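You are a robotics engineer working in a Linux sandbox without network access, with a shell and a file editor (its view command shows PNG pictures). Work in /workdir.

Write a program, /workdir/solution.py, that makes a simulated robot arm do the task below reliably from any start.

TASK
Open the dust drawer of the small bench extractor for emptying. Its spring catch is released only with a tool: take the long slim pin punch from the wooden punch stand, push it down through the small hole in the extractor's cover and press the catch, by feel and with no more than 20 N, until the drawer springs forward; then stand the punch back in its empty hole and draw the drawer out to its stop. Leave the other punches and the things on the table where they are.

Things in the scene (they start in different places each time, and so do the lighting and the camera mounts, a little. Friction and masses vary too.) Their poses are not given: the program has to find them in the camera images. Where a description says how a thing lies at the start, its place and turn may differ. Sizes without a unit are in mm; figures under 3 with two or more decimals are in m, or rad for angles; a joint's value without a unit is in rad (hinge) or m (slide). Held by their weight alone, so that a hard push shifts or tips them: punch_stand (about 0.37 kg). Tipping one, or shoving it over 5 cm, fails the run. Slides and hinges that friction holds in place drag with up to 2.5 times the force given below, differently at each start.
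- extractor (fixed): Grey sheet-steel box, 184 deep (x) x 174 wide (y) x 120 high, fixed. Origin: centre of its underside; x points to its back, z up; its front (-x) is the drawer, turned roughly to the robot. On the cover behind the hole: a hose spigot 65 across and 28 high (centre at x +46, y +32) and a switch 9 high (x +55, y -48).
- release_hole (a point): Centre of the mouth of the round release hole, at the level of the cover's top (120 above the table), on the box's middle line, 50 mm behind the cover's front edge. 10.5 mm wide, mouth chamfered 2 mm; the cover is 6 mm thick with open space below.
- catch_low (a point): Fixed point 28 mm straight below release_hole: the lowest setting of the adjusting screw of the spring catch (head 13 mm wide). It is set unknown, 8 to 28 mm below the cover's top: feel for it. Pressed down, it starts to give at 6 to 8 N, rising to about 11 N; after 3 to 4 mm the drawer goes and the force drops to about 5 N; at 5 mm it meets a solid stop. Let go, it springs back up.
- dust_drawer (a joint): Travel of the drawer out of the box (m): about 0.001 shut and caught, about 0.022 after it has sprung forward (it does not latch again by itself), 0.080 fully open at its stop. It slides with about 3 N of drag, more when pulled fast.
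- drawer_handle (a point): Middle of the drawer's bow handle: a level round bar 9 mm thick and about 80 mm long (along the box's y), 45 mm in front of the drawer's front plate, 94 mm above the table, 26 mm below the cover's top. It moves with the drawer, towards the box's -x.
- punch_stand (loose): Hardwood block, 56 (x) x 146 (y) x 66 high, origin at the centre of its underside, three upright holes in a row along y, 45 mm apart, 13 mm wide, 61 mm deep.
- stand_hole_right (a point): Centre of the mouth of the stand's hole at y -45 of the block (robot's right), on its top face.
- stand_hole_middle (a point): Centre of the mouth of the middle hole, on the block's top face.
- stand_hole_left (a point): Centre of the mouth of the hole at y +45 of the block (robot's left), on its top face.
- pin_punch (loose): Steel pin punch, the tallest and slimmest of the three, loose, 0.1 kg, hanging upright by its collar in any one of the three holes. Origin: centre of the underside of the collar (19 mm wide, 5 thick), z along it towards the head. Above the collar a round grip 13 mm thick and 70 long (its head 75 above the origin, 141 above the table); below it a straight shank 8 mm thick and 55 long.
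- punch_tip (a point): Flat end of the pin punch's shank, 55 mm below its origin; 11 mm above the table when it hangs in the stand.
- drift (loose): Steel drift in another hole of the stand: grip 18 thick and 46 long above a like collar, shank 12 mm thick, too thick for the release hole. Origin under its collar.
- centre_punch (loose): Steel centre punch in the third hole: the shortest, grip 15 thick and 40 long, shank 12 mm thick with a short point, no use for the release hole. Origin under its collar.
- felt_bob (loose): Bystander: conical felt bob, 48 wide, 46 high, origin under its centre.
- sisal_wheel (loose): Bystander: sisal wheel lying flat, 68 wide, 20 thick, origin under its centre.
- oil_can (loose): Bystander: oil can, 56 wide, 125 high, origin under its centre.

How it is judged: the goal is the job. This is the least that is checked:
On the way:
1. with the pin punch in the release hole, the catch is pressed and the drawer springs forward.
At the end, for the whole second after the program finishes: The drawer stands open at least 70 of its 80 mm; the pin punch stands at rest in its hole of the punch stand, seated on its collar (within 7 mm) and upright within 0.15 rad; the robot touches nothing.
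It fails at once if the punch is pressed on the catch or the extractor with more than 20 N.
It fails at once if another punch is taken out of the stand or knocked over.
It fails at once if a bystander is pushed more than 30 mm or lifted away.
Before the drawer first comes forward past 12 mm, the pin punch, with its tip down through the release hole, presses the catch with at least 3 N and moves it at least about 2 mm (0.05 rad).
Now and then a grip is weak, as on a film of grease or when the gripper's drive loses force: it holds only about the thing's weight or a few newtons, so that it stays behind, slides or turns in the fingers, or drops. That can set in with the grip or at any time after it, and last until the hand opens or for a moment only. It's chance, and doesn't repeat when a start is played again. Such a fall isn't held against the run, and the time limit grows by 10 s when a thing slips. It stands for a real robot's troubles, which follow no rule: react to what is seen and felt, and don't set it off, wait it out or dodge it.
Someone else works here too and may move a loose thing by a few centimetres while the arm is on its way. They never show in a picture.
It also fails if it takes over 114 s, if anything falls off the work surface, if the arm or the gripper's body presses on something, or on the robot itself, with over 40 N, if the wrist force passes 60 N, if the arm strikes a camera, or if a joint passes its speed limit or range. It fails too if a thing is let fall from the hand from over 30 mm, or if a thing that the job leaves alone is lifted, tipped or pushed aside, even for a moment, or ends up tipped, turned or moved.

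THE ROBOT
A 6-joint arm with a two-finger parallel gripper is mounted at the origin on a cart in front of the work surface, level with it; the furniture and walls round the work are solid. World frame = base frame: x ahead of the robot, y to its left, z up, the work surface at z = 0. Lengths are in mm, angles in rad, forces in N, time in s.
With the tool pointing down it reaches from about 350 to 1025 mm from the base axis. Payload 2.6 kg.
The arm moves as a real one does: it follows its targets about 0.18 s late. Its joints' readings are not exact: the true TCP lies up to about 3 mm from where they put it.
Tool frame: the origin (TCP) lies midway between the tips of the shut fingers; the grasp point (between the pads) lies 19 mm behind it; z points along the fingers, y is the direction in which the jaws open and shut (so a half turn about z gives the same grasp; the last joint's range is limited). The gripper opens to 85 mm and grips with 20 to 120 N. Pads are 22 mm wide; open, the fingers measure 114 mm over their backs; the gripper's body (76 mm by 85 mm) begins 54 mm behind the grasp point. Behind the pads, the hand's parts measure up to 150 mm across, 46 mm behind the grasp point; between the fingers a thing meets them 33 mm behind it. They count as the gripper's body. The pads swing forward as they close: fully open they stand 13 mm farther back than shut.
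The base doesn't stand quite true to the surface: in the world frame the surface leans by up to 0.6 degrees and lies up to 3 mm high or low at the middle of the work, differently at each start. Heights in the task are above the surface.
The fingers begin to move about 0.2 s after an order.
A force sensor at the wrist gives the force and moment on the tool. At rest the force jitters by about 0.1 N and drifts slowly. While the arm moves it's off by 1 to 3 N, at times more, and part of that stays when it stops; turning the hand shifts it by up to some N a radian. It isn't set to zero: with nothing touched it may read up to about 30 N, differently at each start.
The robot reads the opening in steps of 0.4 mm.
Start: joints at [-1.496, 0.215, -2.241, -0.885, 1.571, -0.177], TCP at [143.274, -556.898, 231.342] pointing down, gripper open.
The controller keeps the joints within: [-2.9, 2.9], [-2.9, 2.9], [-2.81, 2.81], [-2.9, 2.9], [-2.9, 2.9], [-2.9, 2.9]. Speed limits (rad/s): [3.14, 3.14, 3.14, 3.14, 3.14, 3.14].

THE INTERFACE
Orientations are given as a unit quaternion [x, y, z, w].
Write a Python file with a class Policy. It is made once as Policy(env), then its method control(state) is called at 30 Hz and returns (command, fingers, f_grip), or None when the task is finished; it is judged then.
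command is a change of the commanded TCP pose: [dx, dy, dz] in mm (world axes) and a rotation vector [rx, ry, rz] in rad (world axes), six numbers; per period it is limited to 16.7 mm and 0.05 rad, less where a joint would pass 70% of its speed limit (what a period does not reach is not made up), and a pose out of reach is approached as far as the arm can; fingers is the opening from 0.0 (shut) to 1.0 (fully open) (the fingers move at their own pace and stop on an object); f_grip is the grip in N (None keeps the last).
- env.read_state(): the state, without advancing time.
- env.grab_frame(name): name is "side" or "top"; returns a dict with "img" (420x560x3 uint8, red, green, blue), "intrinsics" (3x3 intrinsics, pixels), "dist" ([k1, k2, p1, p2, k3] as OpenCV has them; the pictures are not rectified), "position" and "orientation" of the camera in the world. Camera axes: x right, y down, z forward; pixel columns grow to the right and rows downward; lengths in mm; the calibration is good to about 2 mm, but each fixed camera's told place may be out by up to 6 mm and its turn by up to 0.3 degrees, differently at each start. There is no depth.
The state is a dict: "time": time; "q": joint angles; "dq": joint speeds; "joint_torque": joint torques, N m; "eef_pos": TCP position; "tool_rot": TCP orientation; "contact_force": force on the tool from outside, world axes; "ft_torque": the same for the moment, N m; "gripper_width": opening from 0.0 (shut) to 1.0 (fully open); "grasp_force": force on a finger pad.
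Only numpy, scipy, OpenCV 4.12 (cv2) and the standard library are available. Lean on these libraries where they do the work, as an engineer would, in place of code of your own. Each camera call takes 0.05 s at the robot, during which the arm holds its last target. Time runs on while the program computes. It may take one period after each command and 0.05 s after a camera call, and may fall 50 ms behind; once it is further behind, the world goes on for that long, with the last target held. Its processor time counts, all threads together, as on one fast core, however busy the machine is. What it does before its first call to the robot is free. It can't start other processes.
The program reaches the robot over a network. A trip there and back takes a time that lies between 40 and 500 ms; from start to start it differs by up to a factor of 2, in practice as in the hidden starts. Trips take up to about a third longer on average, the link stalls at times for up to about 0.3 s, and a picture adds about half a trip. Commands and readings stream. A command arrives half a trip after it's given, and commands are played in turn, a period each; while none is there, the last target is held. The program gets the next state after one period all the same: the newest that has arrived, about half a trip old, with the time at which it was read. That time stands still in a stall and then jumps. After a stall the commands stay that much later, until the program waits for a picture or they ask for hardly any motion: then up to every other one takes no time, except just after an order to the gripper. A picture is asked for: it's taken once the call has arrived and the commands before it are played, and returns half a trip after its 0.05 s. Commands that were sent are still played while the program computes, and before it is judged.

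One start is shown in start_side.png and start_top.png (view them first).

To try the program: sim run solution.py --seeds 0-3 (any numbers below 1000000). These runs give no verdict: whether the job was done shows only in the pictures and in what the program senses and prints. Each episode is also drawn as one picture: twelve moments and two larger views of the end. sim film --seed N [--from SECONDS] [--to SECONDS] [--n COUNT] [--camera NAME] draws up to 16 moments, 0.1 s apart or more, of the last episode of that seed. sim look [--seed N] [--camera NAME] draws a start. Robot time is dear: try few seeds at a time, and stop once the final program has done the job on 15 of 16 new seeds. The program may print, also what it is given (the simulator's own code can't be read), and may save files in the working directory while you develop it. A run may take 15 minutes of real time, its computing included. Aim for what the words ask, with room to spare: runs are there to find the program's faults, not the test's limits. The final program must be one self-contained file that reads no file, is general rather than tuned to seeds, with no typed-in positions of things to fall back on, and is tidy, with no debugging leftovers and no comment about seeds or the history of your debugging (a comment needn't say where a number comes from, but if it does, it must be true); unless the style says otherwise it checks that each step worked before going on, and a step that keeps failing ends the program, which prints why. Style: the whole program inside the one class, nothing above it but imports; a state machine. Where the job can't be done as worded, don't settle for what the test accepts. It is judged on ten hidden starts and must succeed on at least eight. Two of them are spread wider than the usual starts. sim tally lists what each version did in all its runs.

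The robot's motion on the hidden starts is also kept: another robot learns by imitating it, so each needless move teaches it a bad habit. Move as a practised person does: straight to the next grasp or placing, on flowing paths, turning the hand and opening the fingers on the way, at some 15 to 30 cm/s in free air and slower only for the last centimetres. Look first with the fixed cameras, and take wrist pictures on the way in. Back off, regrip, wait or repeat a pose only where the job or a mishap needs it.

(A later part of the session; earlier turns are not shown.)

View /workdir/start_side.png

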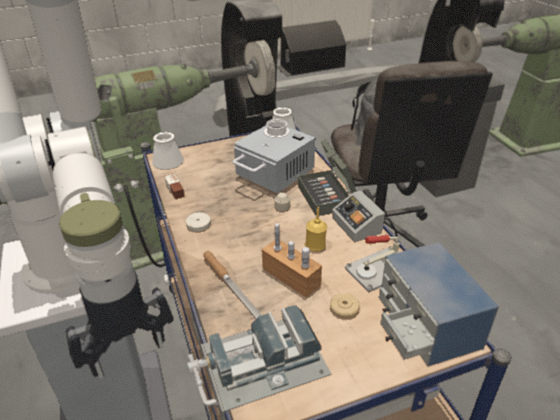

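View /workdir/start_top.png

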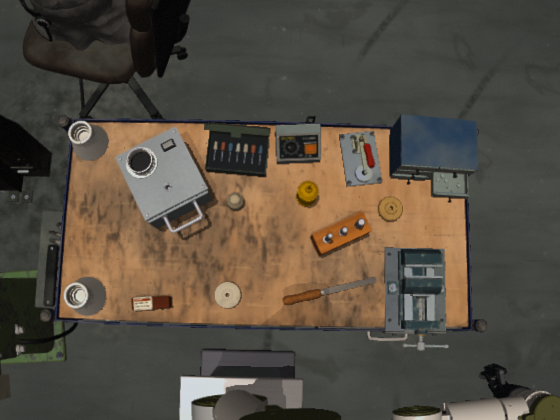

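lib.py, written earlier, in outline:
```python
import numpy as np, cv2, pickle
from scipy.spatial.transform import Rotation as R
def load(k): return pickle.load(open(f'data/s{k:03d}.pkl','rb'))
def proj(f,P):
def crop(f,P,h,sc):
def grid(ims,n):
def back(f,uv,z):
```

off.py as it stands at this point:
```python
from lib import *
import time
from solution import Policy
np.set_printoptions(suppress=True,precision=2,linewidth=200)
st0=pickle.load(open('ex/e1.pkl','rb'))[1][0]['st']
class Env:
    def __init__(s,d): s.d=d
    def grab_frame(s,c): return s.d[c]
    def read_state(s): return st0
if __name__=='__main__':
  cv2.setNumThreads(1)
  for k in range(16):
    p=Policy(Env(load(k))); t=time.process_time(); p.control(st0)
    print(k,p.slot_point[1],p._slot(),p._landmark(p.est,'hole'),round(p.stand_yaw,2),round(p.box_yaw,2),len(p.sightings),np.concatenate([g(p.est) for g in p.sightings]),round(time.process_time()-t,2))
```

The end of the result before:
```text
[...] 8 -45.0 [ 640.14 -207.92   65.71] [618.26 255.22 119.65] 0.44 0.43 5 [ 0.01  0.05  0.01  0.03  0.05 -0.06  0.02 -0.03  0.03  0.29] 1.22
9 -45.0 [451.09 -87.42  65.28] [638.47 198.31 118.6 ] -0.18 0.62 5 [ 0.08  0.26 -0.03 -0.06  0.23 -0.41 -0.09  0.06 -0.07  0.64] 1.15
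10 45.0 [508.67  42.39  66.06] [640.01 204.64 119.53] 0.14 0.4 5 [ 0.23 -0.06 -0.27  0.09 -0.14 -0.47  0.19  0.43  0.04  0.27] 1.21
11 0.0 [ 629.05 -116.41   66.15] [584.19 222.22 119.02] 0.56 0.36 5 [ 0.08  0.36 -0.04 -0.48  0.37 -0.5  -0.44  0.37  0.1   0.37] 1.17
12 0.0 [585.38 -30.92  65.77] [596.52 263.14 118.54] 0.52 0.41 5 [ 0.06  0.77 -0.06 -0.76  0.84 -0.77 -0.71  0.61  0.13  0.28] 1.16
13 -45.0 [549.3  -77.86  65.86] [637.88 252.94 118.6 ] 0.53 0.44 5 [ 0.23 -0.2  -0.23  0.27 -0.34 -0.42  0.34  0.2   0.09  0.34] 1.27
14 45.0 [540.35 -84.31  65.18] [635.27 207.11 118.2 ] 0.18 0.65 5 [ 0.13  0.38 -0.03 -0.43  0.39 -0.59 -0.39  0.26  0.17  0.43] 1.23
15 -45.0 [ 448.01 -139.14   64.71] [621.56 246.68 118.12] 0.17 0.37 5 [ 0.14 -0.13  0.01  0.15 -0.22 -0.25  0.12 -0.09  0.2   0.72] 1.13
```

```bash
cd /workdir; cat > go.sh <<'EOF'
cat solution.py wrap.py $2 > dev.py; sim run dev.py --seeds $1 | grep -v drawn
EOF
cat > pl.py <<'EOF'
from lib import *
import sys
d=pickle.load(open(f'runs/{sys.argv[1]}.pkl','rb')); L=d['L']; a,b=map(float,sys.argv[2:4])
L=[l for l in L if a<l[0]['time']<b and np.ndim(l[5])]
g=lambda k:np.array([l[0][k] for l in L]); t=g('time'); P=g('eef_pos'); C=np.array([l[1] for l in L]); T=np.array([l[2] for l in L]); tip=np.array([l[5]-l[6] for l in L])
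cv2.imwrite('a.png',plot([('F',t,g('contact_force')-T),('M',t,g('ft_torque')-g('ft_torque')[0]),('tip-hole z',t,np.clip(tip[:,2],-60,45)),('tip-hole xy',t,np.clip(tip[:,:2],-6,6)),('P-C',t,np.clip(P-C,-6,6)),('speed',t,np.r_[0,np.linalg.norm(np.diff(C,axis=0),axis=1)*30]),('w',t,np.c_[g('gripper_width')*85,g('grasp_force')])],H=210))
EOF
python3 -c "
import cProfile,pstats,cv2
from off import *
cv2.setNumThreads(1)
p=Policy(Env(load(1))); cProfile.run('p.control(st0)','/tmp/p'); pstats.Stats('/tmp/p').sort_stats('cumtime').print_stats(22)" | cut -c1-130 | tail -25; sh go.sh 0-1
```

```text
   ncalls  tottime  percall  cumtime  percall filename:lineno(function)
        1    0.000    0.000    0.351    0.351 {built-in method builtins.exec}
        1    0.000    0.000    0.351    0.351 <string>:1(<module>)
        1    0.000    0.000    0.351    0.351 /workdir/solution.py:82(control)
        2    0.000    0.000    0.351    0.175 {built-in method builtins.next}
        1    0.001    0.001    0.349    0.349 /workdir/solution.py:107(_survey)
        1    0.000    0.000    0.153    0.153 /workdir/solution.py:547(_find_stand)
        1    0.001    0.001    0.140    0.140 /workdir/solution.py:516(_find_extractor)
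        9    0.036    0.004    0.134    0.015 /workdir/solution.py:816(_fit_edges)
        3    0.003    0.001    0.123    0.041 /workdir/solution.py:775(_match)
       80    0.003    0.000    0.119    0.001 {built-in method builtins.sum}
      116    0.001    0.000    0.099    0.001 /workdir/solution.py:784(<genexpr>)
       69    0.098    0.001    0.098    0.001 {filter2D}
        2    0.004    0.002    0.067    0.034 /workdir/solution.py:591(_fit_stand)
        2    0.000    0.000    0.064    0.032 /workdir/solution.py:571(_match_stand)
       33    0.012    0.000    0.032    0.001 /workdir/solution.py:805(_edge_profiles)
      373    0.022    0.000    0.028    0.000 /workdir/solution.py:740(_project)
        3    0.013    0.004    0.024    0.008 /workdir/solution.py:769(_likeness)
        2    0.003    0.001    0.021    0.011 /workdir/solution.py:605(_rank_slots)
      132    0.007    0.000    0.017    0.000 /workdir/solution.py:812(<genexpr>)
       33    0.002    0.000    0.016    0.000 /workdir/solution.py:823(slopes)
      506    0.016    0.000    0.016    0.000 {method 'astype' of 'numpy.ndarray' objects}
        1    0.000    0.000    0.015    0.015 /workdir/solution.py:495(_adjust)


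seed 0: ran (106.57 s, 0.57 s of it while the program computed)
  peaks (forces smoothed over 0.04 s; joint_speed as a share of its limit): {'wrist_N': 10.86, 'joint_speed': 0.17}
  printed:
    0.7 _reach_punch
       stand shift [0. 0. 0.] 0.0
    5.2 _grasp_punch
    6.9 _carry_to_hole
       held [  0.   377.51 436.43   2.     0.     0.  ] rel change [ 0.25 -0.16 -0.18] [0.4 0.6] 0.0
    11.5 _enter_hole
    Touched the rim of the hole
    Touched the rim of the hole
    Touched the rim of the hole
    Touched the rim of the hole
    Touched the rim of the hole
    Touched the rim of the hole
    Touched the rim of the hole
    38.5 _carry_to_hole
    The punch has slipped in the fingers
       held [ 1.0000e+00  1.2854e+02  1.2854e+02  4.7000e+01  1.0000e+00 -7.0000e-02] rel change [ -1.45   2.94 -45.49] [ 3.  46.4] -0.102
    40.8 _enter_hole
    45.5 _press_catch
    50.5 _carry_to_stand
       held [  0.   413.85 421.34  -1.    -3.     0.  ] rel change [-0.35  2.85 -0.86] [ 0.1 48.1] -0.102
       drawer 2.0 103.3 felt 22.0
    The drawer has not sprung forward
    54.9 _carry_to_hole
    The punch has slipped in the fingers
       held [ 1.000e+00  3.524e+02  3.524e+02  4.700e+01 -2.000e+00 -7.000e-02] rel change [ -3.2    7.56 -47.  ] [-7.  94.3] -0.205
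    58.0 _enter_hole
    63.0 _press_catch
    68.0 _carry_to_stand
       held [  0.   170.08 194.07  -2.    -2.     0.  ] rel change [-0.25  2.06  0.11] [-9.3 94.8] -0.205
       drawer 2.0 101.3 felt 2.0
    The drawer has not sprung forward
    72.3 _carry_to_hole
       held [  0.   279.25 324.18  -2.     0.     0.  ] rel change [-0.07  0.01  0.71] [-9.2 94.1] -0.205
    75.6 _enter_hole
    79.3 _press_catch
    84.3 _carry_to_stand
       held [  0.   188.21 198.51  -2.    -1.     0.  ] rel change [-0.01  0.65  0.17] [-9.9 94. ] -0.205
       drawer 2.0 102.1 felt 2.0
    The drawer has not sprung forward
    88.8 _carry_to_hole
       held [ 1.000e+00  4.896e+01  4.896e+01  3.900e+01  2.200e+01 -3.000e-02] rel change [0. 0. 0.] [-9.8 94. ] -0.205
    92.0 _enter_hole
    95.8 _press_catch
    100.7 _carry_to_stand
       held [  0.   187.58 208.75  -2.     0.     0.  ] rel change [0.02 0.   0.43] [-9.8 93.6] -0.205
       drawer 2.0 101.7 felt 2.0
    The drawer has not sprung forward
    Stopped: the step 'carry_to_hole' keeps failing
       res 2.0 22
       tag 3534_532
seed 1: ran (96.64 s, 0.69 s of it while the program computed)
  peaks (forces smoothed over 0.04 s; joint_speed as a share of its limit): {'wrist_N': 16.61, 'joint_speed': 0.26}
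  printed:
    0.7 _reach_punch
       stand shift [0. 0. 0.] 0.0
    4.5 _grasp_punch
    6.2 _carry_to_hole
    The punch has slipped in the fingers
       held [ 1.0000e+00  2.8756e+02  2.8756e+02  3.9000e+01 -2.0000e+00 -7.0000e-02] rel change [ -4.5    5.52 -39.13] [-2.9 39.9] -0.08
    11.4 _enter_hole
    15.6 _press_catch
    20.6 _carry_to_stand
       held [  0.   392.58 405.7    2.     1.     0.  ] rel change [ 0.14 -0.61 -0.97] [-2.5 41.6] -0.08
       drawer 2.0 89.8 felt 22.0
    The drawer has not sprung forward
    25.5 _carry_to_hole
    The punch has slipped in the fingers
       held [ 1.0000e+00  2.3874e+02  2.3874e+02  8.0000e+00 -3.0000e+00  7.0000e-02] rel change [ 0.62 -0.8  -7.85] [-6.5 49.5] 0.0
    29.2 _enter_hole
    32.8 _press_catch
    37.7 _carry_to_stand
       held [  0.   419.14 422.85  -2.     3.     0.  ] rel change [ 0.8  -2.    2.54] [-4.5 46. ] 0.0
       drawer 2.0 86.8 felt 2.0
    The drawer has not sprung forward
    42.7 _carry_to_hole
    The punch has slipped in the fingers
       held [ 1.0000e+00  2.8131e+02  2.8131e+02  3.0000e+01 -6.0000e+00 -1.7000e-01] rel change [-11.93  14.33 -31.22] [-11.9  79.4] -0.199
    46.5 _enter_hole
    50.4 _press_catch
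    55.3 _carry_to_stand
       held [  0.   203.48 222.95  -2.     1.     0.  ] rel change [ 0.32 -0.18  0.78] [-11.4  79.1] -0.199
       drawer 2.0 90.3 felt 2.0
    The drawer has not sprung forward
    60.2 _carry_to_hole
    The punch has slipped in the fingers
       held [ 1.0000e+00  3.5212e+02  3.5212e+02  1.2000e+01 -1.0000e+00 -1.7000e-01] rel change [ -7.88   9.4  -11.46] [-14.8  91.4] -0.402
    63.9 _enter_hole
    67.7 _press_catch
    72.5 _carry_to_stand
       held [  0.   132.19 155.44  -2.    -3.     0.  ] rel change [-1.04  1.41  1.98] [-15.4  89.4] -0.402
       drawer 2.0 92.6 felt 2.0
    The drawer has not sprung forward
    77.4 _carry_to_hole
    The punch has slipped in the fingers
       held [  1.   234.28 234.28 -10.     7.     0.24] rel change [ 16.21 -19.06  16.53] [-2.5 79.3] -0.101
    81.1 _enter_hole
    85.2 _press_catch
    90.1 _carry_to_stand
       held [  0.   213.26 236.28  -2.    -1.     0.  ] rel change [-0.16  1.23 -0.26] [-3.8 80.1] -0.101
       drawer 2.0 90.9 felt 2.0
    The drawer has not sprung forward
    Stopped: the step 'carry_to_hole' keeps failing
       res 1.1 21
       tag 3644_554
2 run
```

```bash
cd /workdir; python3 pl.py 3534_532 4 24; cat > hp.py <<'EOF'
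from lib import *
import sys
ims=[]
for tag in sys.argv[1:]:
    d=pickle.load(open(f'runs/{tag}.pkl','rb'))
    for n in d['N'][:4]:
        a=n[6].astype(np.uint8)[...,::-1].copy(); cv2.circle(a,(55,70),1,(0,0,255)); cv2.circle(a,(55,125),1,(0,0,255))
        b=cv2.cvtColor(np.clip(n[7]*200+128,0,255).astype(np.uint8),cv2.COLOR_GRAY2BGR)
        ims.append(cv2.resize(np.hstack([a,b]),None,fx=2,fy=2))
cv2.imwrite('b.png',grid(ims,4))
EOF
python3 hp.py 3534_532 3644_554
```

View /workdir/a.png

View /workdir/b.png

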